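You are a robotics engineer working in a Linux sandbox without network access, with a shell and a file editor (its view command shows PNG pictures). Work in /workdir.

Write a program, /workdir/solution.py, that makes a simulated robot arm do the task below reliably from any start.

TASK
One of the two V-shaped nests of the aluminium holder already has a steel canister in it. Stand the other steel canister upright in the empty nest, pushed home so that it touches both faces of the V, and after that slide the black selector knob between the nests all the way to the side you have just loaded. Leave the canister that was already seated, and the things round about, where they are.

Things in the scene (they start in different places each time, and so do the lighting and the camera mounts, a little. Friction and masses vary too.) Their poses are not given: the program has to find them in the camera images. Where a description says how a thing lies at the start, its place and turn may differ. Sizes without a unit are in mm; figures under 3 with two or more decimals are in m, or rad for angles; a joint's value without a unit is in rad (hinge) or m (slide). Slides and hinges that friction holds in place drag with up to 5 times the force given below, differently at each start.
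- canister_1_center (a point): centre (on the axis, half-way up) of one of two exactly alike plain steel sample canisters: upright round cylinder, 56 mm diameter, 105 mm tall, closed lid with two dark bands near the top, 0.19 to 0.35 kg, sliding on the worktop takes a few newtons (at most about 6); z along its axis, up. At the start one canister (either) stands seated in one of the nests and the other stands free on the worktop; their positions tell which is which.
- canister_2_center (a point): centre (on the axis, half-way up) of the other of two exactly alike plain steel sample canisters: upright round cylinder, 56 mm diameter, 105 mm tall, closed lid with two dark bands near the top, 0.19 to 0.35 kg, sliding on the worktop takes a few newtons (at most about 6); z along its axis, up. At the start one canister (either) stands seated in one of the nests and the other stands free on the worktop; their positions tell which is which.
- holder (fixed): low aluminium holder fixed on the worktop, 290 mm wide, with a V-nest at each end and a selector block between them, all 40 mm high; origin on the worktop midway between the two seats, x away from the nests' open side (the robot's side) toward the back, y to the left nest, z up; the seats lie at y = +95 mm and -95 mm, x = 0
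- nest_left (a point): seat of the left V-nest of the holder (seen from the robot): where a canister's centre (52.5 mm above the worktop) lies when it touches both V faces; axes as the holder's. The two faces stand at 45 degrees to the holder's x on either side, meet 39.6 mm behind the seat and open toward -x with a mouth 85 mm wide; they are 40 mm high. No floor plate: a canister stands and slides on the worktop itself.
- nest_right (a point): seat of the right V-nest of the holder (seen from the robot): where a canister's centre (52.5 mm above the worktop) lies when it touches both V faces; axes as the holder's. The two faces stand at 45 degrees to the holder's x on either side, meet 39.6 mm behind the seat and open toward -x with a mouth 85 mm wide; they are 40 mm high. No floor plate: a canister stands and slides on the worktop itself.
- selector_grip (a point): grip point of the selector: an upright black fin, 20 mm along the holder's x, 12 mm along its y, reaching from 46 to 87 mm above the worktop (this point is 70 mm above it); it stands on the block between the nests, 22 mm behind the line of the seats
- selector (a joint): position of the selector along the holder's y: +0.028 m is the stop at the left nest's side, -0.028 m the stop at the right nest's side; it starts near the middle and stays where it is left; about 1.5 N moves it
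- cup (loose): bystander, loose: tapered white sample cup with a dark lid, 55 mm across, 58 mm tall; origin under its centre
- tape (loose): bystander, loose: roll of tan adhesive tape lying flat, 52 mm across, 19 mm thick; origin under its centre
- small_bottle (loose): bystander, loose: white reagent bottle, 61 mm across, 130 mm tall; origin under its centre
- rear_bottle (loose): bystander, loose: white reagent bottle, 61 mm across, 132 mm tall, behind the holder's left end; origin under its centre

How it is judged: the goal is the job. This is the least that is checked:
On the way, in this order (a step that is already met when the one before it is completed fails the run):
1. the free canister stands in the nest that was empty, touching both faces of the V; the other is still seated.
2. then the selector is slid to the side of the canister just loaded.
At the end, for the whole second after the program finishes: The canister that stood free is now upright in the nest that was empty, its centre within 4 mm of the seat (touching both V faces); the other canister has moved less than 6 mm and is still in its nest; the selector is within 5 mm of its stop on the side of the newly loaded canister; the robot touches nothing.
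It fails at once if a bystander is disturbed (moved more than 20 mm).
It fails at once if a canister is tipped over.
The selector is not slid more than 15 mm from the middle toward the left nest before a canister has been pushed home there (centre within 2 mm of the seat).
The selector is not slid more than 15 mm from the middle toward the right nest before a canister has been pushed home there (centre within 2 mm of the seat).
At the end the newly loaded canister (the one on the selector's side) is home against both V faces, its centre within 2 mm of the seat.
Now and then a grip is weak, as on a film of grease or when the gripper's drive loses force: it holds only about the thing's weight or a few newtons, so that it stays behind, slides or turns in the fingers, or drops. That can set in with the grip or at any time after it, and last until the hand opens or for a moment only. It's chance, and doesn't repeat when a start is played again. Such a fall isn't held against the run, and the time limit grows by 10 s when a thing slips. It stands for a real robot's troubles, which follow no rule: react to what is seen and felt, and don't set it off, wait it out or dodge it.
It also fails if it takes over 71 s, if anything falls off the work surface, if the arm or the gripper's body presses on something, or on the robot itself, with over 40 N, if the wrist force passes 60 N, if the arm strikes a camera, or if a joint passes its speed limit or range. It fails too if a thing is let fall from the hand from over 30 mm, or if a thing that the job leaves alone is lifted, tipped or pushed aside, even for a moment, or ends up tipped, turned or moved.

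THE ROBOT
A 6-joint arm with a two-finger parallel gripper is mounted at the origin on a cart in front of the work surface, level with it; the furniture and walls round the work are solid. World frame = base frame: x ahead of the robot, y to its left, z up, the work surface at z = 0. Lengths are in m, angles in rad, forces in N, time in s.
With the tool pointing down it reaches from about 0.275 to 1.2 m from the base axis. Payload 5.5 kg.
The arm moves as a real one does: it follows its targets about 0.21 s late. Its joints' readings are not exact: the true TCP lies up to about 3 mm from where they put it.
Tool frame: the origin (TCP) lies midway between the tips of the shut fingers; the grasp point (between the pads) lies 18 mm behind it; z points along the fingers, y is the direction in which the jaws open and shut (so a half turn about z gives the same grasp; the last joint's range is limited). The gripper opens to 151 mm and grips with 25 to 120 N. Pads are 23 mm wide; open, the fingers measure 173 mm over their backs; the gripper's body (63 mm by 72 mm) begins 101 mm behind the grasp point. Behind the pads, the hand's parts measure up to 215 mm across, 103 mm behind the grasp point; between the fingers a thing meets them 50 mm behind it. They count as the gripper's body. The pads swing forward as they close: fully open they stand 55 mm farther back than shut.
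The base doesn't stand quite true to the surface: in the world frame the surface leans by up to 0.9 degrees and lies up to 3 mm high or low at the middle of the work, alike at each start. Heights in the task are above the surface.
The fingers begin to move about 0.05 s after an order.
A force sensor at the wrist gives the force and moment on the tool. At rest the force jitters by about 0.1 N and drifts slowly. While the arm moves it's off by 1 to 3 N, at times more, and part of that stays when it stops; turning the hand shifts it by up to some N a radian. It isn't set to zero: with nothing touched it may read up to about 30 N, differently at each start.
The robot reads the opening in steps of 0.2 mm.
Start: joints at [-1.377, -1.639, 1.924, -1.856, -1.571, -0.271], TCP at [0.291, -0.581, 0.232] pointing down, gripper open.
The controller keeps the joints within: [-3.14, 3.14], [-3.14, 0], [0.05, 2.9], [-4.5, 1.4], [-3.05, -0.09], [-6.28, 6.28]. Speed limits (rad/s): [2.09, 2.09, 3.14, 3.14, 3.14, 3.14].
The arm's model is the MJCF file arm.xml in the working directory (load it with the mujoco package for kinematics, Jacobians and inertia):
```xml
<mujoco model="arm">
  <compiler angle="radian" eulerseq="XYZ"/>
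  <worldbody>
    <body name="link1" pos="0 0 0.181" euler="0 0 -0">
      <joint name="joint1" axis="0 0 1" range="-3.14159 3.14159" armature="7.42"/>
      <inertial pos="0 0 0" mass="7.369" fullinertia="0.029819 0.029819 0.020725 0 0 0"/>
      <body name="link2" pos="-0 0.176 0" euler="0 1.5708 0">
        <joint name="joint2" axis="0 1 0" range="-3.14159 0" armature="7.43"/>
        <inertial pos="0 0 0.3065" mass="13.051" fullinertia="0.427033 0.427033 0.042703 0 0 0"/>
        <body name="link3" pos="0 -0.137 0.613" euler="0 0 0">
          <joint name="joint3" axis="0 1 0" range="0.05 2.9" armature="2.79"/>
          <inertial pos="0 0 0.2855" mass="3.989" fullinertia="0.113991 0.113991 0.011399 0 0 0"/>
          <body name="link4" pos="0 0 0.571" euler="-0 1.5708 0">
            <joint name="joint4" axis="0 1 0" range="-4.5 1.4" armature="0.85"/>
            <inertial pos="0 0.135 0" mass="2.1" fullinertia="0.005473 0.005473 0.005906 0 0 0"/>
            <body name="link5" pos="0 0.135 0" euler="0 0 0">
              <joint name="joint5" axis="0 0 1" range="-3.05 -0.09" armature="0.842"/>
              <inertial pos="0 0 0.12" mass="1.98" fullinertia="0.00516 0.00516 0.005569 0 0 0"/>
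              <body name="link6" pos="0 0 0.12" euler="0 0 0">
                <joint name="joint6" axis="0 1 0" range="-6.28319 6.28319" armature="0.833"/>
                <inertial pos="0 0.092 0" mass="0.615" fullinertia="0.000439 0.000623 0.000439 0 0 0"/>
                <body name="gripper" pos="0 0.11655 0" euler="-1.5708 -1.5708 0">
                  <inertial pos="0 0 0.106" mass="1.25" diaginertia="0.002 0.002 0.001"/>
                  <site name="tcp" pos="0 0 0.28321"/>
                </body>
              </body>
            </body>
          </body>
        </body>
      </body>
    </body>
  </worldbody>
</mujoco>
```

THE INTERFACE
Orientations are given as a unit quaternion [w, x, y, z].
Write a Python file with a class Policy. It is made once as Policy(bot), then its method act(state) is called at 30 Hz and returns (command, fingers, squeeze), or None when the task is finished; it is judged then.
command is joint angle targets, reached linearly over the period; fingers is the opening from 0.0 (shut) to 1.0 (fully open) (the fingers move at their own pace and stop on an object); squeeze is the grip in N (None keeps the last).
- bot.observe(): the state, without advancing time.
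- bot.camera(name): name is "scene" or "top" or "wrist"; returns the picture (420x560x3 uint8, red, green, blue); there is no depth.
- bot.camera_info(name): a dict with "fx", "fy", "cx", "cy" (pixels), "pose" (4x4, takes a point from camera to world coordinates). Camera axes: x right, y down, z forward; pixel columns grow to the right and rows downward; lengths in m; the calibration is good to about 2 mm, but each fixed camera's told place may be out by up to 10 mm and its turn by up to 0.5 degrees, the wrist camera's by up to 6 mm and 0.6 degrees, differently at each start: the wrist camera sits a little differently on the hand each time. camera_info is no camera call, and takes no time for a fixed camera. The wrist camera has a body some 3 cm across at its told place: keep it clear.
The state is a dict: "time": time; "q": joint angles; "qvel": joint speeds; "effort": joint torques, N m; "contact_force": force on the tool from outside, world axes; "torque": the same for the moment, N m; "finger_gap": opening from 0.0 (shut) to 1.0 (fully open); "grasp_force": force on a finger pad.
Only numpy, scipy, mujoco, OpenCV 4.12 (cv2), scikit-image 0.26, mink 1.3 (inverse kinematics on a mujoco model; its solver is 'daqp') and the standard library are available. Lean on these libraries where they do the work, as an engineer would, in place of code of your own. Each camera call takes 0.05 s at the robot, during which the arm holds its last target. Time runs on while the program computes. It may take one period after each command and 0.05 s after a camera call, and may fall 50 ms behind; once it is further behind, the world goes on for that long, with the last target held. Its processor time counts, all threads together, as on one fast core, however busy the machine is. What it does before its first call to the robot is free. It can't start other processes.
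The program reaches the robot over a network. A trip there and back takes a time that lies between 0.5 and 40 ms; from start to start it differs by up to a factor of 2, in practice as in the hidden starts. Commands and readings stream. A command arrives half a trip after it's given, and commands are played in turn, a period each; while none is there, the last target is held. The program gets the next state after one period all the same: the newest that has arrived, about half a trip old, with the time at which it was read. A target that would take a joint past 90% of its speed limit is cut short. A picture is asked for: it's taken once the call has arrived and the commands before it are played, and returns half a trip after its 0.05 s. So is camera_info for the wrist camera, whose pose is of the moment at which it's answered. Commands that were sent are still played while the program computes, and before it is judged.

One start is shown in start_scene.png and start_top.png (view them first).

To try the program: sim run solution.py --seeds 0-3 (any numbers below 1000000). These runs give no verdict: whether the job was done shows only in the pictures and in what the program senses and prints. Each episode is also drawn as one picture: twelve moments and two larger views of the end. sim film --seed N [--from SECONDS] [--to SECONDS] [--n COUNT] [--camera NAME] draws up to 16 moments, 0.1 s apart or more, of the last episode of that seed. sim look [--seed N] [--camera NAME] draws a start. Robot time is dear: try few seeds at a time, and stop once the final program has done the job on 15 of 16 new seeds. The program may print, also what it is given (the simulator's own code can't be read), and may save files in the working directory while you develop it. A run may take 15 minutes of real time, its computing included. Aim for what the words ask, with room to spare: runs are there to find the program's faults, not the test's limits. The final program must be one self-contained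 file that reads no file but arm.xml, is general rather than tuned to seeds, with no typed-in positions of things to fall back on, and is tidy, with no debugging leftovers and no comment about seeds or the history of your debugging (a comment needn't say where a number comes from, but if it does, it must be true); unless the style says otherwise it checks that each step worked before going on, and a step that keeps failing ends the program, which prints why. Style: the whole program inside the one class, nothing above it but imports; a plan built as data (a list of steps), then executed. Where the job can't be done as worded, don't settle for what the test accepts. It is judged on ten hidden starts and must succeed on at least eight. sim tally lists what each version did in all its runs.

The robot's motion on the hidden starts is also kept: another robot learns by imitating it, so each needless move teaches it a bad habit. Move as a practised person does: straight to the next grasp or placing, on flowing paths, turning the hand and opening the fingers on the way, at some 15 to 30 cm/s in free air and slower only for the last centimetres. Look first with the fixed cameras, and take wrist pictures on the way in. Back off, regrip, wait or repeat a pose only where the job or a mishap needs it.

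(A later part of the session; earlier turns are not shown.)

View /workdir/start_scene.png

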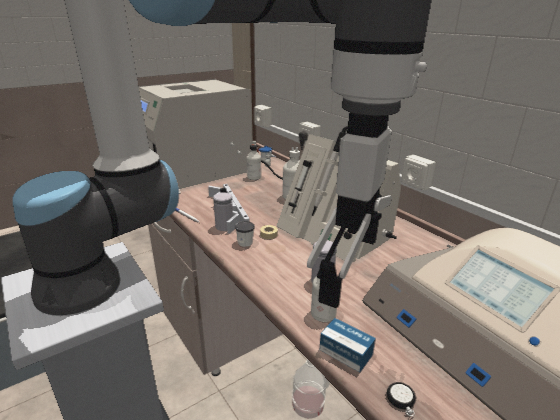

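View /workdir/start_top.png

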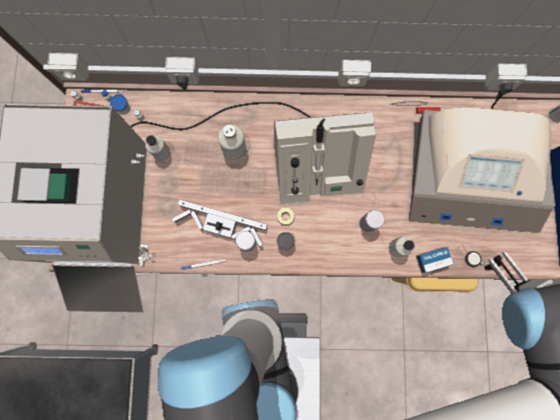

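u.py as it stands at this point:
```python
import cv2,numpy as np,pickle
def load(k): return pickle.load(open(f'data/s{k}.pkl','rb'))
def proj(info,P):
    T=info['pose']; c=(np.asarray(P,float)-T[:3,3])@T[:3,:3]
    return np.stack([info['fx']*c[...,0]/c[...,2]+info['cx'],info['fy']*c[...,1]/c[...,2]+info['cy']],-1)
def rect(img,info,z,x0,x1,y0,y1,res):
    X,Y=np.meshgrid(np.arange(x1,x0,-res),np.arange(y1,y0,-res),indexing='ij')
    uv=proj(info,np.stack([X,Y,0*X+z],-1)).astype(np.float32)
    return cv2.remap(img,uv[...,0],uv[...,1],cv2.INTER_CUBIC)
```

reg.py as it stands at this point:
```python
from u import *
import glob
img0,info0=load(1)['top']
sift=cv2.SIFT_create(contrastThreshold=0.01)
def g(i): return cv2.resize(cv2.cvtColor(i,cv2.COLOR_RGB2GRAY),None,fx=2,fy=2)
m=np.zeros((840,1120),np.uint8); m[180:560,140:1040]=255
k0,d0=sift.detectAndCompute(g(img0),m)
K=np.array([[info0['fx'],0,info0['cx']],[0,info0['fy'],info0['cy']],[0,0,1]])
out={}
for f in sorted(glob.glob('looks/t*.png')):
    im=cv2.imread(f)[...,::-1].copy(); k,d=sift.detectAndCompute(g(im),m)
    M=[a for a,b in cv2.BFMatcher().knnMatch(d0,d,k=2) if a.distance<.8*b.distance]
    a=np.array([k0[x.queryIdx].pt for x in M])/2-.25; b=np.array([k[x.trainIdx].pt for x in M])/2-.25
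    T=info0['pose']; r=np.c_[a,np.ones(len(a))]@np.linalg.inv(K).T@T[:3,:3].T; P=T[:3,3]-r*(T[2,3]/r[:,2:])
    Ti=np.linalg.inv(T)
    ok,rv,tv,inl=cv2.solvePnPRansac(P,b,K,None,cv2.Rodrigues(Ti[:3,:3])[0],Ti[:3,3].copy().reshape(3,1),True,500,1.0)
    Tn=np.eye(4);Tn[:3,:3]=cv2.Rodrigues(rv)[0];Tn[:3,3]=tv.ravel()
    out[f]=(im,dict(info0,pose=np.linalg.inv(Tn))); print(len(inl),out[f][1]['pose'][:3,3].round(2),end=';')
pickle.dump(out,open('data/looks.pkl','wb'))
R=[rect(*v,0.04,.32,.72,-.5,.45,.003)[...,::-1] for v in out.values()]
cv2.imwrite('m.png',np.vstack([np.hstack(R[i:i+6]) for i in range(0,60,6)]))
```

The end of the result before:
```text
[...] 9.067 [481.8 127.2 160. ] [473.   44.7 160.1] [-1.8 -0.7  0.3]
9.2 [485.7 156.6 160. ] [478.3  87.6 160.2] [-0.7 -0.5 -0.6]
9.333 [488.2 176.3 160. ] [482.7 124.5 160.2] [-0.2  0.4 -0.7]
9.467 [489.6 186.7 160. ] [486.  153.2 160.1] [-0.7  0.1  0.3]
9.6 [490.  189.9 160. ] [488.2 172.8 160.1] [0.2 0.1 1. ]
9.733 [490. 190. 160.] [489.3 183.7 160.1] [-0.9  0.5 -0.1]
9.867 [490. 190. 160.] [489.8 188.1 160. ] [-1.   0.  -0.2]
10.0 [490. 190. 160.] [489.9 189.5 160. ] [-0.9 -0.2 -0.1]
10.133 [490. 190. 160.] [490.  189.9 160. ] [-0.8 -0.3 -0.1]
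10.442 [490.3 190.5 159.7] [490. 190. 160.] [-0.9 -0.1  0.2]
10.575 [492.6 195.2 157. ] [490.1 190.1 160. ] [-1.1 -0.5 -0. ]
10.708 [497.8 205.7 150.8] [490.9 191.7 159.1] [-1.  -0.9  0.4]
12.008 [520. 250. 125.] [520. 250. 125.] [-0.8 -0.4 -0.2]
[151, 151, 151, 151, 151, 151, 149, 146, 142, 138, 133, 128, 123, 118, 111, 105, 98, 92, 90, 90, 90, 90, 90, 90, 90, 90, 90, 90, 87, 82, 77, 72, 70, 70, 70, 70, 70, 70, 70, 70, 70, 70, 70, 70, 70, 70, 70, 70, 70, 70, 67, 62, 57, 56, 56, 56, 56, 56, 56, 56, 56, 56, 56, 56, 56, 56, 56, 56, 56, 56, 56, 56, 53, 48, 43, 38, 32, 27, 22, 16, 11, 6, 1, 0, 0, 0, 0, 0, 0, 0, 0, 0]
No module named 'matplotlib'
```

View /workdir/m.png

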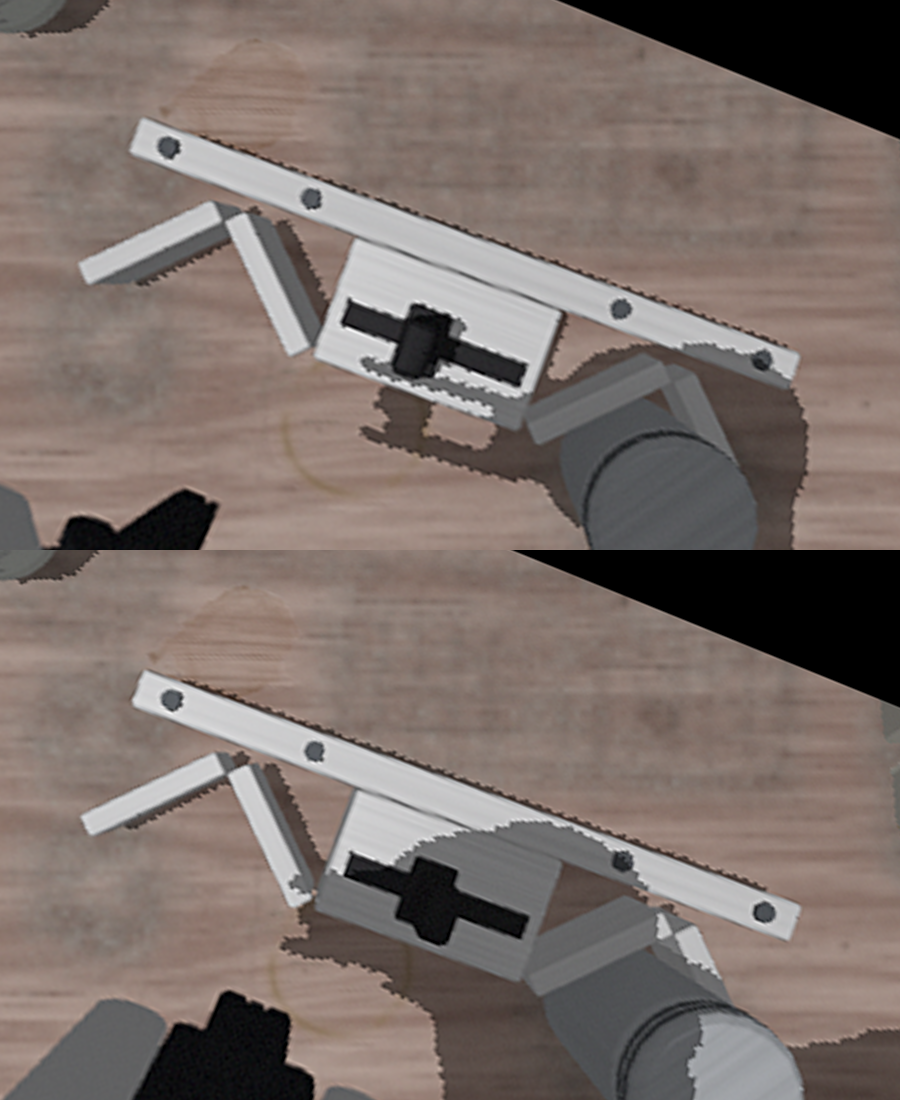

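```bash
cd /workdir; cat > dims.py <<'E'
from u import *
from scipy.optimize import least_squares
from scipy.ndimage import map_coordinates
P,L=pickle.load(open('data/ex.pkl','rb'))
W=[p for p in P if p[0]=='wrist'][6:8]
def prism(xy,h): xy=np.array(xy,float); return np.vstack([np.c_[xy,0*xy[:,0]],np.c_[xy,0*xy[:,0]+h]])
def solids(p,k):
    x,y,z,a=p[4*k:4*k+4]; bx0,bx1,bl,bh,kx0,kw,th,ln=p[8:]
    S=[prism([(bx0,-bl),(bx1,-bl),(bx1,bl),(bx0,bl)],bh),prism([(kx0,-kw),(.047,-kw),(.047,kw),(kx0,kw)],.04)]
    for c in(.095,-.095):
        for s in(1,-1):
            A=np.array([.0396,c]);d=np.array([-1,s])*.7071;n=np.array([1,s])*.7071
            S.append(prism([A,A+d*ln,A+d*ln+n*th,A+n*th],.04))
    t=np.linspace(0,6.283,32,endpoint=False);S.append(prism(np.c_[.028*np.cos(t),.028*np.sin(t)-.095],.105))
    R=np.array([[np.cos(a),-np.sin(a),0],[np.sin(a),np.cos(a),0],[0,0,1]])
    return [s@R.T+[x,y,z] for s in S]
p=np.r_[.524,.193,0,-.35,.524,.193,0,-.35,.048,.063,.14,.04,-.003,.044,.01,.06]
for reach in(9,6,4,3,3):
    D=[]
    for k,w in enumerate(W):
        f=w[1].astype(float)+5; c=(f[...,0]-f[...,1])/f.mean(2)
        for i,s in enumerate(solids(p,k)):
            uv=proj(w[2],s);h=cv2.convexHull(uv.astype('f4'),returnPoints=False).ravel()
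            for a,b in zip(h,np.roll(h,-1)):
                e=uv[b]-uv[a];l=np.linalg.norm(e);n=np.array([e[1],-e[0]])/l
                for t in (np.arange(int(l/3)+1)+.5)/(int(l/3)+1):
                    q=proj(w[2],s[a]*(1-t)+s[b]*t);r=np.arange(-reach-2,reach+2.1,.5);pr=map_coordinates(c,(q+r[:,None]*n)[:,::-1].T,order=1)
                    g=np.convolve(pr,[1,1,1,1,0,-1,-1,-1,-1],'valid')/4;j=g.argmax()
                    if g[j]>.08 and 0<j<len(g)-1: D.append((k,i,a,b,t,n,q+n*(r[j+4]+.25*(g[j-1]-g[j+1])/(g[j-1]-2*g[j]+g[j+1]))))
    def res(p):
        S=[solids(p,0),solids(p,1)]
        return [n@(proj(W[k][2],S[k][i][a]*(1-t)+S[k][i][b]*t)-q) for k,i,a,b,t,n,q in D]
    o=least_squares(res,p,loss='cauchy',f_scale=.5,x_scale=.001);p=o.x;print(len(D),np.median(abs(o.fun)).round(2),(p*1e3).round(1))
R=[]
for k,w in enumerate(W):
    im=cv2.resize(w[1][...,::-1],None,fx=4,fy=4,interpolation=cv2.INTER_CUBIC)
    for s in solids(p,k): cv2.polylines(im,[cv2.convexHull((proj(w[2],s)*4+1.5).astype('i4'))],True,(0,255,0))
    R.append(im[360:960,500:2100])
cv2.imwrite('m.png',np.vstack(R))
E
python dims.py
```

View /workdir/m.png

```text
892 0.18 [ 5.218e+02  1.945e+02  1.000e-01 -3.453e+02  5.211e+02  1.939e+02
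 -1.300e+00 -3.453e+02  5.250e+01  6.830e+01  1.401e+02  4.090e+01
  3.000e-01  4.400e+01  1.020e+01  6.000e+01]
861 0.15 [ 5.218e+02  1.945e+02  2.000e-01 -3.453e+02  5.210e+02  1.939e+02
 -1.200e+00 -3.455e+02  5.250e+01  6.830e+01  1.402e+02  4.050e+01
  3.000e-01  4.400e+01  1.020e+01  5.990e+01]
855 0.15 [ 5.218e+02  1.945e+02  2.000e-01 -3.453e+02  5.210e+02  1.939e+02
 -1.200e+00 -3.455e+02  5.250e+01  6.830e+01  1.402e+02  4.050e+01
  3.000e-01  4.400e+01  1.020e+01  5.980e+01]
850 0.15 [ 5.218e+02  1.945e+02  2.000e-01 -3.453e+02  5.210e+02  1.939e+02
 -1.300e+00 -3.455e+02  5.250e+01  6.830e+01  1.402e+02  4.050e+01
  4.000e-01  4.400e+01  1.020e+01  5.980e+01]
849 0.15 [ 5.218e+02  1.945e+02  2.000e-01 -3.453e+02  5.210e+02  1.939e+02
 -1.300e+00 -3.455e+02  5.250e+01  6.830e+01  1.402e+02  4.050e+01
  4.000e-01  4.400e+01  1.030e+01  5.980e+01]
```

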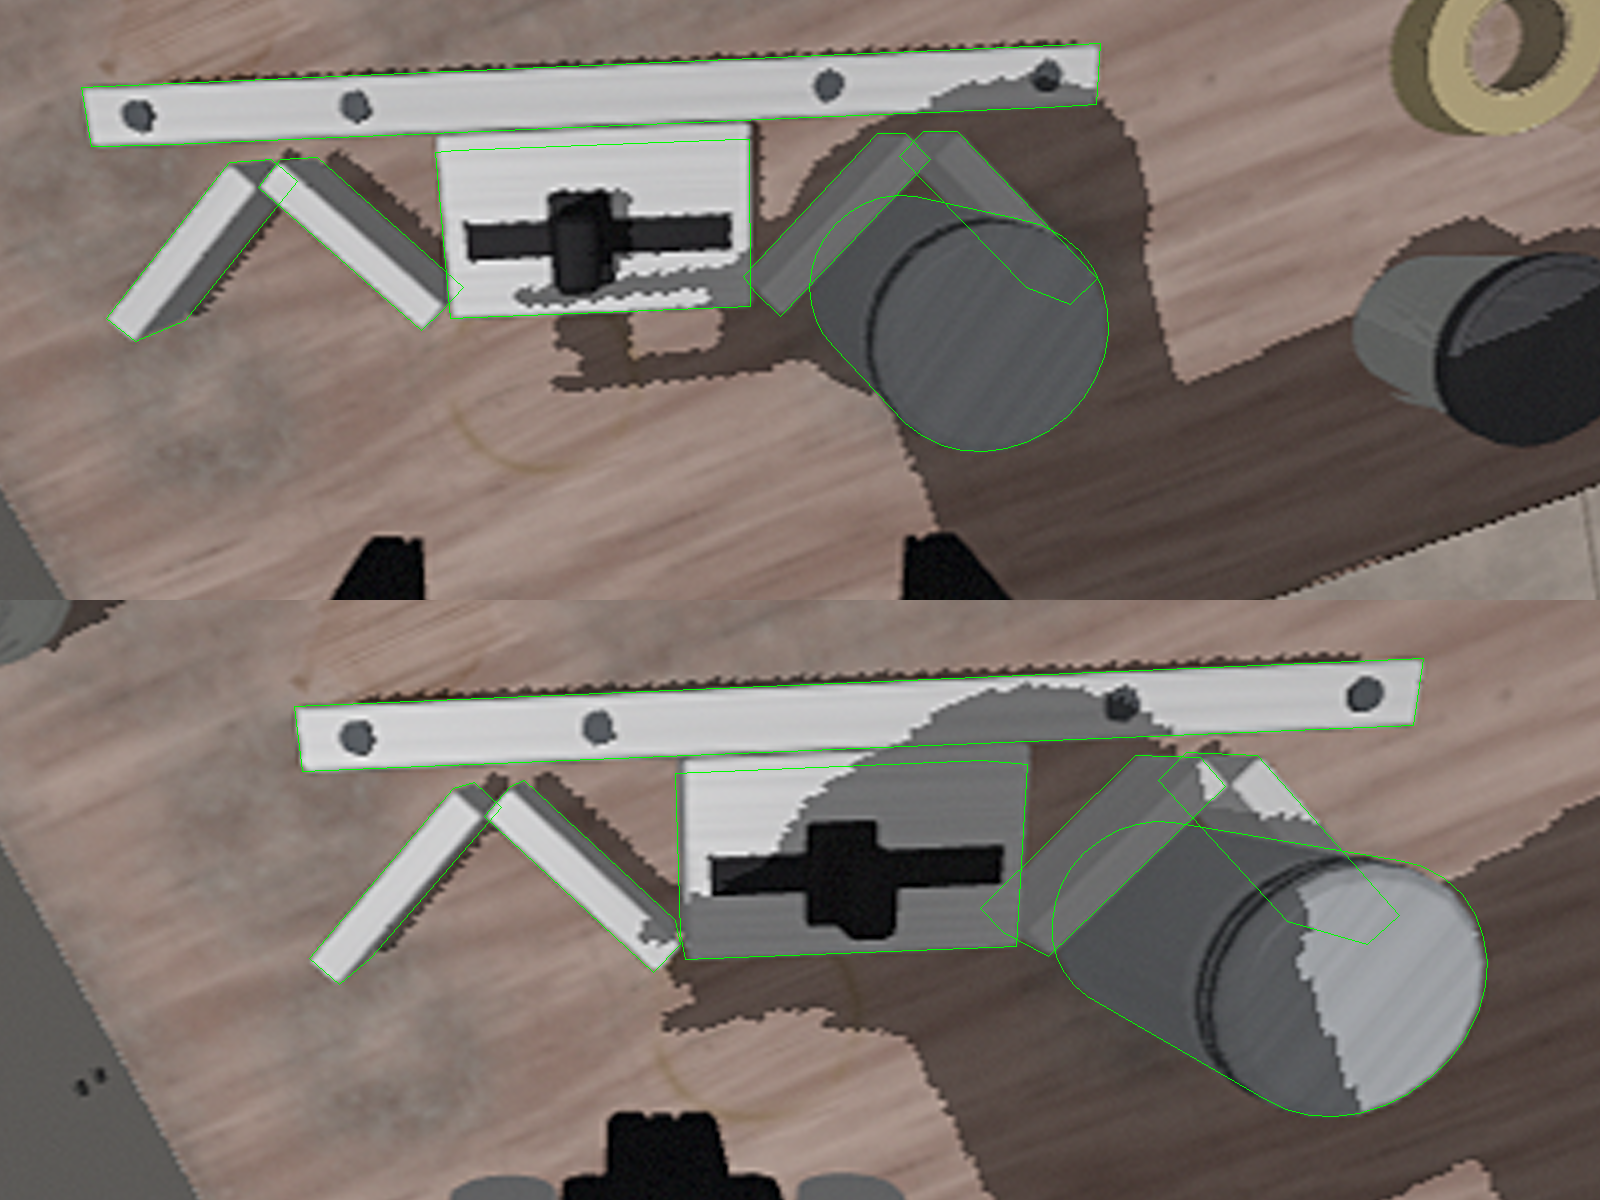

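```bash
cd /workdir; cat > solution.py <<'E'
import cv2
import mink
import mujoco
import numpy as np
from scipy import ndimage
from scipy.optimize import least_squares
from scipy.spatial.transform import Rotation


class Policy:
    """Stands the free canister in the empty V-nest, then slides the selector to that side.

    A hand pose is (x, y, z, yaw) of the TCP, pointing down; yaw is the heading of the tool's
    x axis, on which the wrist camera sits. The pose of a thing is (x, y, z, yaw, pitch, roll)
    of its foot. Steps are generators that yield once per control period and raise
    RuntimeError when their check fails.
    """

    RATE = 30
    TRIES = 4
    EXPOSURE = 0.05

    # The things
    RADIUS, HEIGHT = 0.028, 0.105
    HOLDER_HEIGHT, SEAT_Y, APEX_X = 0.040, 0.095, 0.0396
    FIN_X, FIN_HALF, FIN_TOP, FIN_STOP = 0.022, 0.006, 0.087, 0.028
    CUP_HEIGHT = 0.058

    # The hand
    FULL_GAP, FINGER, OPEN_SETBACK, TIP_HALF_WIDTH = 0.151, 0.011, 0.055, 0.009
    LINK_MARGIN, HAND_HALF_DEPTH = 0.035, 0.025
    PICK_GAP, RELEASE_GAP, SQUEEZE = 0.086, 0.070, 50.0

    # The motion; heights are of the TCP above the worktop
    GRASP_Z, PUSH_Z, CLEAR_Z, HOVER_Z = 0.053, 0.066, 0.125, 0.200
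    TRAVEL, CLIMB = 0.27, 0.18
    STANDOFF, HEADROOM = 0.009, 0.016
    SEAT_FORCE, TOUCH_FORCE, STOP_FORCE, BUMP_FORCE = 8.0, 4.0, 12.0, 30.0
    HOME_TOLERANCE = 0.0013

    # The map of the work area
    CELL = 0.0025
    MAP_X, MAP_Y = (0.25, 0.85), (-0.60, 0.55)

    def __init__(self, bot):
        self.bot = bot
        self.arm = mink.Configuration(mujoco.MjModel.from_xml_path("arm.xml"))
        self.tcp_task = mink.FrameTask("tcp", "site", position_cost=1.0, orientation_cost=1.0)
        self.canister_solid = self.cylinder((0, 0))
        self.holder_solids = self.holder_model()
        self.cells = np.stack(np.meshgrid(np.arange(*self.MAP_X, self.CELL),
                                          np.arange(*self.MAP_Y, self.CELL), indexing="ij"), -1)

        self.state = bot.observe()
        self.joints = self.state["q"]
        tool = self.tool_frame(self.joints)
        self.hand_eye = np.linalg.inv(tool) @ bot.camera_info("wrist")["pose"]
        self.lenses = {name: bot.camera_info(name) for name in ("top", "wrist")}
        self.target = np.append(tool[:3, 3], np.arctan2(tool[1, 0], tool[0, 0]))
        self.queue = np.zeros((0, 4))
        self.gap = self.FULL_GAP
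        self.force_zero = self.state["contact_force"]
        self.holding = False

        # Each step: name, action, what to do if it fails, and the step to go on from then.
        self.plan = [
            ("survey", self.survey, self.pause, "survey"),
            ("pick", self.pick, self.find_canister_again, "pick"),
            ("carry", self.carry, self.find_canister_again, "pick"),
            ("seat", self.seat, self.find_canister_again, "pick"),
            ("check seat", self.leave_and_check, self.find_canister_again, "pick"),
            ("slide selector", self.slide_selector, self.clear_selector, "slide selector"),
        ]
        self.routine = self.execute()

    # ---------------------------------------------------------------- running the plan

    def act(self, state):
        self.state = state
        try:
            next(self.routine)
        except StopIteration:
            return None
        if len(self.queue):
            self.target, self.queue = self.target + self.queue[0], self.queue[1:]
        self.joints = self.solve_ik(self.target)
        return self.joints, self.gap / self.FULL_GAP, self.SQUEEZE

    def execute(self):
        names = [step[0] for step in self.plan]
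        failures = dict.fromkeys(names, 0)
        index = 0
        while index < len(self.plan):
            name, action, recover, resume = self.plan[index]
            try:
                yield from action()
                index += 1
            except RuntimeError as fault:
                print(f"{self.state['time']:.1f} s: '{name}' failed: {fault}")
                failures[name] += 1
                try:
                    yield from recover()
                except RuntimeError as worse:
                    print(f"Stopping, no recovery from '{name}': {worse}")
                    return
                if failures[name] >= self.TRIES:
                    print(f"Stopping: '{name}' failed {self.TRIES} times.")
                    return
                index = names.index(resume)
        print("Done: the canister is home and the selector is on its side.")

    # ---------------------------------------------------------------- the steps

    def survey(self):
        """Find everything with the top camera, and true up the wrist camera on the fingertips."""
        top = self.look("top")
        self.find_holder(top)
        self.find_free_canister(top)
        self.map_obstacles(top)
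        self.calibrate_wrist_camera(self.look("wrist"))
        self.place_yaw = self.choose_yaw(self.nest(-self.STANDOFF), self.RELEASE_GAP, self.holder[3])
        self.holder_seen_close = False
        yield

    def pick(self):
        yaw = self.choose_yaw(self.canister, self.PICK_GAP, self.place_yaw)
        self.gap = self.PICK_GAP
        self.move(self.pose(self.canister, self.HOVER_Z, yaw), self.TRAVEL, ramp=0.6)
        self.move(self.pose(self.canister, self.GRASP_Z, yaw), self.CLIMB, ramp=0.5, overlap=0.45)
        yield from self.follow(until_left=0.75)

        view = self.look("wrist")
        guess = self.canister.copy()
        guess[:2] = self.search_canister(view, guess, 0.03)
        seen, support = self.fit(view, [self.canister_solid], guess, "xyz")
        if support < 0.3 or abs(seen[2]) > 0.015:
            raise RuntimeError("the wrist camera does not see the canister")
        if not self.holder_seen_close:
            self.holder[:2] += seen[:2] - self.canister[:2]
            self.map_shift += seen[:2] - self.canister[:2]
        self.canister = seen
        self.amend(self.pose(seen, self.GRASP_Z, yaw))
        yield from self.follow()
        yield from self.arrive(0.003)

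        self.gap = 0.0
        for _ in range(self.RATE):
            yield
            if self.state["grasp_force"] > 0.6 * self.SQUEEZE:
                break
        if abs(self.opening() - 2 * self.RADIUS) > 0.004:
            raise RuntimeError("the fingers did not close on the canister")
        self.holding = True

    def carry(self):
        """Bring the canister to just above the worktop, a little short of the seat."""
        if np.linalg.norm((self.canister - self.nest())[:2]) < 2 * self.STANDOFF:
            return
        route, lift = self.choose_route(self.target[:2], self.nest(-self.STANDOFF)[:2])
        start, end = self.goal() + [0, 0, lift, 0], self.above_nest(lift)
        self.move(start, self.CLIMB, ramp=0.35)
        path = np.linspace(start, end, len(route))
        path[:, :2] = route
        self.move(path, self.TRAVEL, ramp=0.6, overlap=0.25)
        yield from self.follow(until_left=0.3)
        self.locate_holder(self.look("wrist"))
        self.amend(self.above_nest(lift))
        yield from self.follow(until_left=0.1)
        self.move(self.above_nest(0.003), 0.12, ramp=0.45, overlap=0.1)
        yield from self.follow(until_left=0.6)
        self.locate_holder(self.look("wrist"))
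        self.amend(self.above_nest(0.003))
        yield from self.follow()

    def seat(self):
        """Feel for the worktop, then slide in until both faces of the V push back."""
        yield from self.arrive(0.0015)
        self.force_zero = self.state["contact_force"]
        down = np.array([0, 0, -1.0])
        yield from self.creep(down, 0.010, self.TOUCH_FORCE, 0.010)
        self.target[2] = self.tcp()[2] + 0.0004

        normals = np.array([self.heading(self.holder[3] + turn) for turn in (np.pi / 4, -np.pi / 4)])
        pressed = 0
        for _ in range(5 * self.RATE):
            yield
            self.check_grip()
            force = -normals @ self.force()
            to_go = normals @ (self.nest()[:3] - self.target[:3])
            pressed = pressed + 1 if force.min() > 0.75 * self.SEAT_FORCE else 0
            if pressed >= 3 or to_go.min() < -0.006:
                break
            speed = np.clip(1 - force / self.SEAT_FORCE, -1, 1) * np.clip(5 * to_go, 0.004, 0.02)
            self.target[:3] += speed @ normals / self.RATE

    def leave_and_check(self):
        """Let go, go over to the selector, and from there see that both canisters are home."""
        self.canister = self.nest()
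        yield from self.release()
        self.move(self.pose(self.goal(), self.CLEAR_Z, self.goal()[3], self.holder), self.CLIMB, ramp=0.35)
        self.move(self.beside_fin(0.0, self.CLEAR_Z), self.TRAVEL, ramp=0.45, overlap=0.2)
        yield from self.until(lambda: self.tcp()[2] > self.holder[2] + self.HEIGHT + 0.005)
        self.gap = 0.0
        yield from self.follow()
        view = self.look("wrist")
        self.locate_holder(view)
        self.fin = self.find_fin(view)
        self.canister, support = self.fit(view, [self.canister_solid], self.nest(), "xy",
                                          self.holder_solids, self.holder)
        miss = np.linalg.norm((self.canister - self.nest())[:2])
        if support < 0.25:
            raise RuntimeError("no canister is seen standing in the nest")
        if miss > self.HOME_TOLERANCE:
            raise RuntimeError(f"the canister stands {1000 * miss:.1f} mm from its seat")

    def slide_selector(self):
        """Push the fin to its stop with the back of the shut fingers."""
        along = self.side * self.heading(self.holder[3] + np.pi / 2)
        self.move(self.beside_fin(self.fin, self.PUSH_Z), 0.15, ramp=0.4)
        self.move(self.beside_fin(self.side * (self.FIN_STOP - 0.002), self.PUSH_Z, 0.0),
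                  0.07, ramp=0.35, overlap=0.15)
        self.force_zero = self.state["contact_force"]
        yield from self.follow()
        yield from self.creep(along, 0.008, self.STOP_FORCE, 0.007)
        self.move(self.goal() - np.append(0.006 * along, 0), 0.05, ramp=0.2)
        self.move(self.pose(self.goal(), self.CLEAR_Z, self.goal()[3], self.holder),
                  self.CLIMB, ramp=0.35, overlap=0.15)
        yield from self.follow()
        yield from self.arrive(0.005)
        view = self.look("wrist")
        self.locate_holder(view)
        self.fin = self.find_fin(view)
        if self.side * self.fin < self.FIN_STOP - 0.003:
            raise RuntimeError(f"the selector is only at {1000 * self.fin:.0f} mm")

    # ---------------------------------------------------------------- after a mishap

    def pause(self):
        for _ in range(self.RATE // 3):
            yield

    def find_canister_again(self):
        """Let go, rise, and look where the canister has come to stand."""
        self.halt()
        yield from self.release()
        here = self.goal()
        self.move(self.pose(here, self.HOVER_Z, here[3], self.holder), self.CLIMB, ramp=0.4)
        yield from self.follow(guard=False)
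        yield from self.arrive(0.003)
        view = self.look("wrist")
        guess = self.canister.copy()
        guess[:2] = self.search_canister(view, here, 0.12)
        self.canister, support = self.fit(view, [self.canister_solid], guess, "xyz")
        if support < 0.3 or abs(self.canister[2]) > 0.015:
            raise RuntimeError("no upright canister is in sight")

    def clear_selector(self):
        self.halt()
        self.move(self.pose(self.goal(), self.CLEAR_Z, self.goal()[3], self.holder), self.CLIMB, ramp=0.35)
        yield from self.follow(guard=False)
        view = self.look("wrist")
        self.locate_holder(view)
        self.fin = self.find_fin(view)
        self.move(self.beside_fin(self.fin, self.CLEAR_Z), self.TRAVEL, ramp=0.35)

    # ---------------------------------------------------------------- places

    @staticmethod
    def heading(yaw):
        return np.array([np.cos(yaw), np.sin(yaw), 0.0])

    @staticmethod
    def place(pose, points):
        """Points of a thing's own frame, in the world."""
        return points @ Rotation.from_euler("ZYX", pose[3:]).as_matrix().T + pose[:3]

    @staticmethod
    def pose(spot, height, yaw, base=None):
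        """Hand pose over a spot, at a height above the foot of base (by default the spot)."""
        return np.array([spot[0], spot[1], (spot if base is None else base)[2] + height, yaw])

    def on_holder(self, x, y):
        return np.append(self.place(self.holder, np.array([x, y, 0.0])), self.holder[3:])

    def nest(self, x=0.0):
        return self.on_holder(x, self.side * self.SEAT_Y)

    def above_nest(self, lift):
        return self.pose(self.nest(-self.STANDOFF), self.GRASP_Z + lift, self.place_yaw)

    def beside_fin(self, fin, height, clearance=0.008):
        y = fin - self.side * (self.FIN_HALF + self.FINGER + clearance)
        return self.pose(self.on_holder(self.FIN_X, y), height, self.holder[3])

    # ---------------------------------------------------------------- moving and feeling

    def tool_frame(self, joints):
        self.arm.update(joints)
        return self.arm.get_transform_frame_to_world("tcp", "site").as_matrix()

    def solve_ik(self, pose):
        frame = np.eye(4)
        frame[:3, :3] = Rotation.from_euler("ZX", [pose[3], np.pi]).as_matrix()
        frame[:3, 3] = pose[:3]
        self.tcp_task.set_target(mink.SE3.from_matrix(frame))
        self.arm.update(self.joints)
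        for _ in range(2):
            self.arm.integrate_inplace(mink.solve_ik(self.arm, [self.tcp_task], 1.0, "daqp", damping=1e-8), 1.0)
        return self.arm.q.copy()

    def tcp(self):
        return self.tool_frame(self.state["q"])[:3, 3]

    def force(self):
        return self.state["contact_force"] - self.force_zero

    def opening(self):
        return self.state["finger_gap"] * self.FULL_GAP

    def goal(self):
        return self.target + self.queue.sum(0)

    def move(self, path, speed, ramp, overlap=0.0):
        """Queue a stroke through path that sets in overlap seconds before the queued ones end."""
        path = np.vstack([self.goal(), path])
        arc = np.append(0, np.cumsum(np.linalg.norm(np.diff(path, axis=0) * [1, 1, 1, 0.2], axis=1)))
        pace = np.convolve(np.ones(int(arc[-1] / speed * self.RATE) + 1), np.hanning(round(ramp * self.RATE) + 2)[1:-1])
        progress = np.append(0, np.cumsum(pace)) / pace.sum() * arc[-1]
        steps = np.diff([np.interp(progress, arc, axis) for axis in path.T]).T
        first = max(0, len(self.queue) - round(overlap * self.RATE))
        self.queue = np.pad(self.queue, ((0, max(0, first + len(steps) - len(self.queue))), (0, 0)))
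        self.queue[first:first + len(steps)] += steps

    def amend(self, goal):
        """Bend the motion under way toward a better goal, starting now."""
        self.move(goal, 0.15, ramp=0.3, overlap=len(self.queue) / self.RATE)

    def halt(self):
        self.queue = self.queue[:0]
        self.target[:3] = self.tcp()

    def follow(self, until_left=0.0, guard=True):
        """Play the queued strokes until so many seconds of them are left."""
        while len(self.queue) > until_left * self.RATE:
            yield
            self.check_grip()
            if guard and np.linalg.norm(self.force()) > self.BUMP_FORCE:
                raise RuntimeError("the hand bumped into something")

    def until(self, condition, seconds=1.5):
        for _ in range(round(seconds * self.RATE)):
            if condition():
                return
            yield

    def arrive(self, tolerance):
        yield from self.until(lambda: np.linalg.norm(self.tcp() - self.target[:3]) < tolerance, 0.6)

    def creep(self, direction, speed, force, reach):
        """Edge along a direction until a force opposes it, or for reach at the most."""
        for _ in range(round(reach / speed * self.RATE)):
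            if -direction @ self.force() > force:
                return
            self.target[:3] += direction * speed / self.RATE
            yield

    def check_grip(self):
        if self.holding and self.opening() < 2 * self.RADIUS - 0.006:
            raise RuntimeError("the canister slipped out of the fingers")

    def release(self):
        self.holding = False
        self.gap = max(self.gap, self.RELEASE_GAP)
        yield from self.until(lambda: self.opening() > 2 * self.RADIUS + 0.006)

    # ---------------------------------------------------------------- keeping clear

    def map_obstacles(self, top):
        """Distance maps to the big, the tall and the low things on the worktop."""
        known = np.zeros(top["solid"].shape, np.uint8)
        solids = [self.place(self.holder, solid) for solid in self.holder_solids]
        for solid in solids + [self.place(self.canister, self.canister_solid)]:
            cv2.fillConvexPoly(known, cv2.convexHull(self.project(top, solid).round().astype(np.int32)), 1)
        other = top["solid"] * (1 - cv2.dilate(known, np.ones((5, 5), np.uint8)))
        low, high = (self.flatten(top, other, z) > 0.5 for z in (0.015, 0.07))

        front = np.argmax((~low).mean(1) > 0.5)
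        self.front_edge = self.cells[front, 0, 0]
        low[:front + 3] = False
        tape = ndimage.binary_opening(self.flatten(top, top["yellow"], 0.019) > 0.5)
        tape[:front + 3] = False
        tape = ndimage.binary_dilation(tape, iterations=2)
        things = self.opened(low & ~tape, 0.02)

        cup = np.zeros_like(things)
        labels, count = ndimage.label(things)
        light = self.flatten(top, top["light"], 0.015)
        for label in range(1, count + 1):
            blob = labels == label
            rim = ndimage.binary_dilation(blob, iterations=4) & ~blob
            if blob.sum() * self.CELL ** 2 < 0.0034 and np.median(light[blob]) < 0.65 * np.median(light[rim]):
                cup |= blob

        seated = np.linalg.norm(self.cells - self.on_holder(0, -self.side * self.SEAT_Y)[:2], axis=-1) < self.RADIUS
        fin = np.linalg.norm(self.cells - self.on_holder(self.FIN_X, 0)[:2], axis=-1) < 0.015
        holder = self.flatten(top, known.astype(np.float32), self.HOLDER_HEIGHT) > 0.5
        tall = things & high & ~cup
        masks = {"big": self.opened(tall, 0.11), "tall": tall | seated, "cup": cup, "fin": fin,
                 "low": tape | cup | holder}
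        self.maps = {name: ndimage.distance_transform_edt(~mask) * self.CELL if mask.any()
                     else np.ones(mask.shape) for name, mask in masks.items()}
        self.map_shift = np.zeros(2)

    def opened(self, mask, size):
        kernel = cv2.getStructuringElement(cv2.MORPH_ELLIPSE, (int(size / self.CELL) | 1,) * 2)
        return cv2.morphologyEx(mask.astype(np.uint8), cv2.MORPH_OPEN, kernel) > 0

    def distance(self, name, points):
        index = (points[..., :2] - self.map_shift - self.cells[0, 0]) / self.CELL
        return ndimage.map_coordinates(self.maps[name], np.moveaxis(index, -1, 0), order=1, mode="nearest")

    def choose_yaw(self, spot, gap, preferred):
        """The turn of the hand nearest to the preferred one that leaves room round it."""
        yaws = np.radians(np.arange(-120, 61, 3))
        ahead = np.stack([np.cos(yaws), np.sin(yaws)], -1)[:, None]
        across = ahead[..., ::-1] * [-1, 1]
        x, y = np.meshgrid(np.linspace(-1, 1, 3) * self.HAND_HALF_DEPTH,
                           np.linspace(-1, 1, 9) * (gap / 2 + self.LINK_MARGIN))
        hand = spot[:2] + x.reshape(-1, 1) * ahead + y.reshape(-1, 1) * across
        camera = spot[:2] + self.hand_eye[0, 3] * ahead
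        lack = (np.maximum(0, 0.020 - self.distance("tall", hand))
                + 0.3 * np.maximum(0, 0.005 - self.distance("cup", hand)))
        lack = lack.sum(1) + np.maximum(0, 0.025 - self.distance("big", camera[:, 0]))
        return yaws[np.argmin(lack + 0.008 * (yaws - preferred) ** 2)]

    def choose_route(self, start, end):
        """The best of a fan of smooth curves, and how high the canister must ride on it."""
        t = np.linspace(0, 1, 50)[:, None]
        chord = end - start
        bows = np.stack(np.meshgrid(*[np.linspace(-0.6, 0.6, 17)] * 2), -1).reshape(-1, 2, 1, 1)
        bow = 3 * t * (1 - t) * ((1 - t) * bows[:, 0] + t * bows[:, 1])
        routes = start + t * chord + bow * [-chord[1], chord[0]]
        length = np.linalg.norm(np.diff(routes, axis=1), axis=-1).sum(1)
        lack = (np.maximum(0, 0.075 - self.distance("tall", routes))
                + np.maximum(0, 0.055 - self.distance("fin", routes))
                + np.maximum(0, self.front_edge + 0.04 + self.map_shift[0] - routes[..., 0]))
        overflown = sum(np.clip(1 - (self.distance(name, routes) - self.RADIUS) / 0.015, 0, 1)
                        for name in ("low", "cup"))
        route = routes[np.argmin(length * (1 + (3000 * lack ** 2 + 0.5 * overflown).mean(1)))]
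        over_cup = self.distance("cup", route).min() < self.RADIUS + 0.02
        return route, (self.CUP_HEIGHT if over_cup else self.HOLDER_HEIGHT) + self.HEADROOM

    # ---------------------------------------------------------------- seeing

    @staticmethod
    def prism(outline, bottom, top):
        return np.array([(x, y, z) for z in (bottom, top) for x, y in outline])

    def box(self, x0, x1, y0, y1, bottom, top):
        return self.prism([(x0, y0), (x1, y0), (x1, y1), (x0, y1)], bottom, top)

    def cylinder(self, centre):
        angles = np.linspace(0, 2 * np.pi, 32, endpoint=False)
        return self.prism(centre + self.RADIUS * np.c_[np.cos(angles), np.sin(angles)], 0, self.HEIGHT)

    def holder_model(self):
        """Convex parts of the holder: back bar, selector block and the four walls of the nests."""
        solids = [self.box(0.0525, 0.0683, -0.140, 0.140, 0, self.HOLDER_HEIGHT),
                  self.box(0.0003, 0.0525, -0.044, 0.044, 0, self.HOLDER_HEIGHT)]
        for y in (self.SEAT_Y, -self.SEAT_Y):
            for wing in (1, -1):
                apex = np.array([self.APEX_X, y])
                face, back = np.array([[-0.060, 0.060 * wing], [0.010, 0.010 * wing]]) / np.sqrt(2)
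                solids.append(self.prism([apex, apex + face, apex + face + back, apex + back], 0, self.HOLDER_HEIGHT))
        return solids

    def look(self, name):
        """A picture with its pose. Redness tells the wood from grey things, in shadow too."""
        before = self.state
        red, green, blue = cv2.split(self.bot.camera(name).astype(np.float32) + 5)
        self.state = self.bot.observe()
        light = (red + green + blue) / 3
        view = dict(self.lenses[name], light=light, red=(red - green) / light)
        if name == "wrist":
            share = 1 - self.EXPOSURE / max(self.state["time"] - before["time"], self.EXPOSURE)
            view["pose"] = self.tool_frame(before["q"] + share * (self.state["q"] - before["q"])) @ self.hand_eye
        else:
            yellow = (green - blue) / light
            redness = self.flatten(view, view["red"], 0)
            wood = redness > np.percentile(redness, 65)
            view["solid"] = (view["red"] < np.median(redness[wood]) - 0.11).astype(np.float32)
            view["yellow"] = (yellow > np.median(self.flatten(view, yellow, 0)[wood]) + 0.13).astype(np.float32)
        return view

    @staticmethod
    def project(view, points):
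        seen = (points - view["pose"][:3, 3]) @ view["pose"][:3, :3]
        return seen[..., :2] / seen[..., 2:] * [view["fx"], view["fy"]] + [view["cx"], view["cy"]]

    @staticmethod
    def sample(image, pixels):
        pixels = pixels.astype(np.float32)
        return cv2.remap(image, pixels, None, cv2.INTER_LINEAR, borderMode=cv2.BORDER_REPLICATE)

    def flatten(self, view, image, z):
        """The image as a map of the level plane at height z."""
        return self.sample(image, self.project(view, np.dstack([self.cells, np.full(self.cells.shape[:2], z)])))

    def outline(self, view, solids, pose):
        """Points on the silhouettes of convex solids (own frame), and their outward image normals."""
        points, normals = [], []
        for solid in solids:
            pixels = self.project(view, self.place(pose, solid))
            hull = cv2.convexHull(pixels.astype(np.float32), returnPoints=False).ravel()
            following = np.roll(hull, -1)
            edges = pixels[following] - pixels[hull]
            lengths = np.linalg.norm(edges, axis=1)
            ends = np.cumsum(lengths)
            marks = np.arange(1.0, ends[-1], 3.0)
            edge = np.searchsorted(ends, marks)
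            back = ((ends[edge] - marks) / lengths[edge])[:, None]
            points.append(solid[hull[edge]] * back + solid[following[edge]] * (1 - back))
            normals.append(edges[edge, ::-1] * [1, -1] / lengths[edge, None])
        return np.vstack(points), np.vstack(normals)

    def fit(self, view, solids, pose, freedom, reaches=(6, 3, 2)):
        """Pull a model's silhouette onto the edges between grey and wood.

        Returns the pose and the share of the silhouette that such edges bear out.
        """
        free = {"xy": [0, 1], "xyz": [0, 1, 2], "level": [0, 1, 3], "all": [0, 1, 2, 3, 4, 5]}[freedom]
        spread = np.array([0.02, 0.02, 0.005, 0.1, 0.01, 0.01])[free]
        prior, pose = pose[free], pose.copy()
        for reach in reaches:
            points, normals = self.outline(view, solids, pose)
            pixels = self.project(view, self.place(pose, points))
            offsets = np.arange(-reach - 2, reach + 2.1, 0.5)
            profiles = self.sample(view["red"], pixels[:, None] + offsets[:, None] * normals[:, None])
            rise = ndimage.correlate1d(profiles, np.array([-1, -1, -1, -1, 0, 1, 1, 1, 1]) / 4, axis=1)[:, 4:-4]
            best = rise.argmax(1)
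            rows = np.flatnonzero((rise.max(1) > 0.07) & (best > 0) & (best < rise.shape[1] - 1))
            if len(rows) < 10:
                return pose, 0.0
            left, peak, right = (rise[rows, best[rows] + shift] for shift in (-1, 0, 1))
            shift = offsets[best[rows] + 4] + 0.25 * (left - right) / np.minimum(left - 2 * peak + right, -1e-6)
            edges = pixels[rows] + shift[:, None] * normals[rows]

            def misfit(values):
                pose[free] = values
                gaps = self.project(view, self.place(pose, points[rows])) - edges
                return np.append((gaps * normals[rows]).sum(1), 0.5 * (values - prior) / spread)

            result = least_squares(misfit, pose[free], loss="soft_l1", f_scale=0.4, x_scale=spread,
                                   ftol=1e-3, max_nfev=8)
            pose[free] = result.x
        return pose, np.sum(np.abs(result.fun[:len(rows)]) < 0.8) / len(points)

    def find_holder(self, top):
        """Find the holder, and which of its nests is empty."""
        plan_view = cv2.resize(self.flatten(top, top["solid"], 0.03), None, fx=0.5, fy=0.5, interpolation=cv2.INTER_AREA)
        cell, half, best = 2 * self.CELL, 35, -np.inf
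        for yaw in np.radians(np.arange(-60, 61, 3)):
            shape = np.zeros((2 * half + 1,) * 2, np.float32)
            for solid in self.holder_solids:
                corners = self.place(np.array([0, 0, 0, yaw, 0, 0]), solid[:4])[:, 1::-1] / cell + half
                cv2.fillConvexPoly(shape, (corners * 16).astype(np.int32), 1.0, shift=4)
            halo = cv2.dilate(shape, np.ones((5, 5), np.uint8)) - shape
            score = cv2.filter2D(plan_view, -1, shape / shape.sum() - halo / halo.sum())
            if score.max() > best:
                best = score.max()
                row, column = np.unravel_index(score.argmax(), score.shape)
                guess = np.array([*self.cells[2 * row, 2 * column], 0, yaw, 0, 0])
        self.holder, support = self.fit(top, self.holder_solids, guess, "level", (3, 2, 2))
        if support < 0.25:
            raise RuntimeError("the holder is not in the top picture")

        filled = {}
        for side in (1, -1):
            lid = self.cylinder((0, side * self.SEAT_Y))[None] * [0.7, 1, 1] - [0.005, 0, 0]
            filled[side] = self.sample(top["solid"], self.project(top, self.place(self.holder, lid * 0.5 + lid.mean(1) * 0.5))).mean()
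        self.side = min(filled, key=filled.get)
        if filled[-self.side] - filled[self.side] < 0.2:
            raise RuntimeError("cannot tell which nest is empty")
        self.holder_solids = self.holder_model() + [self.cylinder((0, -self.side * self.SEAT_Y))]

    def canister_scores(self, view, spots):
        """How much each spot looks like an upright canister: its outline, and a lid that isn't dark."""
        angles = np.linspace(0, 2 * np.pi, 24, endpoint=False)
        rays = np.c_[np.cos(angles), np.sin(angles)]
        far_side = (spots - view["pose"][:2, 3]) @ rays.T > 0

        def ring(image, radius, z):
            points = np.dstack([spots[:, None] + radius * rays, np.broadcast_to(z, far_side.shape)])
            return self.sample(view[image], self.project(view, points))

        rim = far_side * self.HEIGHT
        rise = ring("red", self.RADIUS + 0.004, rim) - ring("red", self.RADIUS - 0.004, rim)
        lid = np.hstack([ring("light", share * self.RADIUS, self.HEIGHT) for share in (0.3, 0.7)])
        around = np.median(ring("light", self.RADIUS + 0.008, rim), axis=1)
        return np.clip(rise / 0.12, 0, 1).mean(1) * np.clip(np.percentile(lid, 15, axis=1) / around / 0.8, 0, 1)

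    def find_free_canister(self, top):
        width = ndimage.distance_transform_edt(self.flatten(top, top["solid"], self.HEIGHT / 2) > 0.5) * self.CELL
        spots = self.cells[(width > 0.018) & (width < 0.036)]
        spots = spots[np.linalg.norm(spots - self.on_holder(0, -self.side * self.SEAT_Y)[:2], axis=1) > 0.05]
        scores = self.canister_scores(top, spots)
        if scores.max() < 0.4:
            raise RuntimeError("the free canister is not in the top picture")
        guess = np.append(spots[scores.argmax()], np.zeros(4))
        self.canister, _ = self.fit(top, [self.canister_solid], guess, "xy", (2, 2))

    def search_canister(self, view, around, reach):
        steps = np.arange(-reach, reach + 1e-6, 0.003)
        spots = around[:2] + np.stack(np.meshgrid(steps, steps), -1).reshape(-1, 2)
        spots = spots[np.linalg.norm(spots - self.on_holder(0, -self.side * self.SEAT_Y)[:2], axis=1) > 0.05]
        return spots[self.canister_scores(view, spots).argmax()]

    def locate_holder(self, view):
        reaches = (5, 3, 2) if self.holder_seen_close else (12, 6, 3, 2)
        pose, support = self.fit(view, self.holder_solids, self.holder, "all", reaches)
        if support < 0.15:
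            raise RuntimeError("the wrist camera does not see the holder")
        self.holder, self.holder_seen_close = pose, True

    def find_fin(self, view):
        """The selector's position: where the fin and its foot cover the darkest pixels."""
        foot = [(x, y, 0.046) for x in (-0.012, -0.009, 0.009, 0.012) for y in np.linspace(-0.0085, 0.0085, 9)]
        crest = [(x, y, self.FIN_TOP) for x in (-0.008, 0.008) for y in np.linspace(-0.0055, 0.0055, 7)]
        positions = np.arange(-0.032, 0.0321, 0.0005)
        points = np.array(foot + crest) + np.c_[np.full_like(positions, self.FIN_X), positions, 0 * positions][:, None]
        shade = np.log(self.sample(view["light"], self.project(view, self.place(self.holder, points)))).mean(1)
        return positions[ndimage.gaussian_filter1d(shade, 2, mode="nearest").argmin()]

    def calibrate_wrist_camera(self, view):
        """Shift the told camera so that the inner corners of the open fingertips are where it sees them."""
        tips = np.array([(self.TIP_HALF_WIDTH, y * self.FULL_GAP / 2, -self.OPEN_SETBACK) for y in (-1, 1)])
        in_hand = dict(view, pose=self.hand_eye.copy())
        shade = np.log(view["light"])
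        corners = []
        for (u, v), outward in zip(self.project(in_hand, tips).round().astype(int), (-1, 1)):
            patch = shade[v - 26:v + 27, u - 26:u + 27][:, ::outward]
            means = cv2.blur(patch, (6, 6), anchor=(0, 0))
            inside = means[6:-6, 6:-6]
            contrast = np.minimum(means[:-12, 6:-6], means[6:-6, :-12]) + 0.5 * (means[:-12, 6:-6] + means[6:-6, :-12]) - 2 * inside
            row, column = np.unravel_index(contrast.argmax(), contrast.shape)
            corners.append((u + outward * (column - 20.5), v + row - 20.5))

        def misfit(position):
            in_hand["pose"][:3, 3] = position
            return (self.project(in_hand, tips) - corners).ravel()

        result = least_squares(misfit, self.hand_eye[:3, 3])
        if np.abs(result.fun).max() < 2.5 and np.linalg.norm(result.x - self.hand_eye[:3, 3]) < 0.011:
            self.hand_eye[:3, 3] = result.x
E
sed -i 's/"xy",\n *self.holder_solids, self.holder)//' solution.py
python - <<'E'
s=open('/workdir/solution.py').read()
s=s.replace('''self.nest(), "xy",
                                          self.holder_solids, self.holder)''','self.nest(), "xy")')
open('/workdir/solution.py','w').write(s)
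E
cat > off.py <<'E'
from u import *
from solution import Policy
import time
class Bot:
    def __init__(s,d): s.d=d
    def observe(s): return s.d['state']
    def camera(s,n): return s.d[n][0]
    def camera_info(s,n): return s.d[n][1]
D=[load(k) for k in range(8)]
for v in pickle.load(open('data/looks.pkl','rb')).values(): D.append(dict(D[0],top=v))
R=[]
for k,d in enumerate(D):
    p=Policy(Bot(d)); h=p.hand_eye[:3,3].copy(); t=time.process_time()
    try: next(p.survey())
    except RuntimeError as e: print(k,'FAIL',e); continue
    t=time.process_time()-t
    top=p.look('top'); sp=p.cells[::1,::1].reshape(-1,2); sp=sp[(p.flatten(top,top['solid'],.05)>.5).ravel()]
    sc=np.concatenate([p.canister_scores(top,c) for c in np.array_split(sp,5)]); dc=np.linalg.norm(sp-p.canister[:2],axis=1); ds=np.linalg.norm(sp-p.on_holder(0,-p.side*.095)[:2],axis=1)
    y=p.choose_yaw(p.canister,p.PICK_GAP,p.place_yaw); route,lift=p.choose_route(p.canister[:2],p.nest(-.009)[:2])
    print(k,f't{t:.2f} side {p.side} sc {sc[dc<.01].max():.2f} next {sc[(dc>.03)&(ds>.05)].max():.2f} pick {np.degrees(y):.0f} place {np.degrees(p.place_yaw-p.holder[3]):.0f} lift {lift:.3f} clr {p.distance("tall",route).min():.3f} edge {p.front_edge:.3f}',((p.hand_eye[:3,3]-h)*1e3).round(1) if k<8 else '')
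    im=np.ascontiguousarray(p.flatten(top,d['top'][0],.04)[...,::-1])
    for n,c in(('low',(0,255,255)),('tall',(0,0,255)),('big',(255,0,255)),('cup',(255,0,0))):
        cv2.drawContours(im,cv2.findContours((p.maps[n]==0).astype('u1'),cv2.RETR_LIST,1)[0],-1,c)
    px=lambda a:((a[...,:2]-p.cells[0,0])/p.CELL)[...,::-1].round().astype('i4')
    cv2.polylines(im,[px(route)],False,(0,255,0))
    for s,yy,g in((p.canister,y,.086),(p.nest(-.009),p.place_yaw,.07)):
        cv2.polylines(im,[px(p.place(np.r_[s[:3],yy,0,0],np.array([(.025,g/2+.035,0),(.025,0,0),(.078,0,0),(.025,0,0),(.025,-g/2-.035,0),(-.025,-g/2-.035,0),(-.025,g/2+.035,0)])))],True,(0,120,0))
    im=np.ascontiguousarray(im[::-1,::-1][30:215,40:430]);cv2.putText(im,str(k),(2,14),0,.5,(255,255,255));R.append(im)
R+=[R[0]*0]*(70-len(R))
for n,a in(('m',0),('m2',35)): cv2.imwrite(n+'.png',np.vstack([np.hstack(R[i:i+5]) for i in range(a,a+35,5)]))
E
python off.py
```

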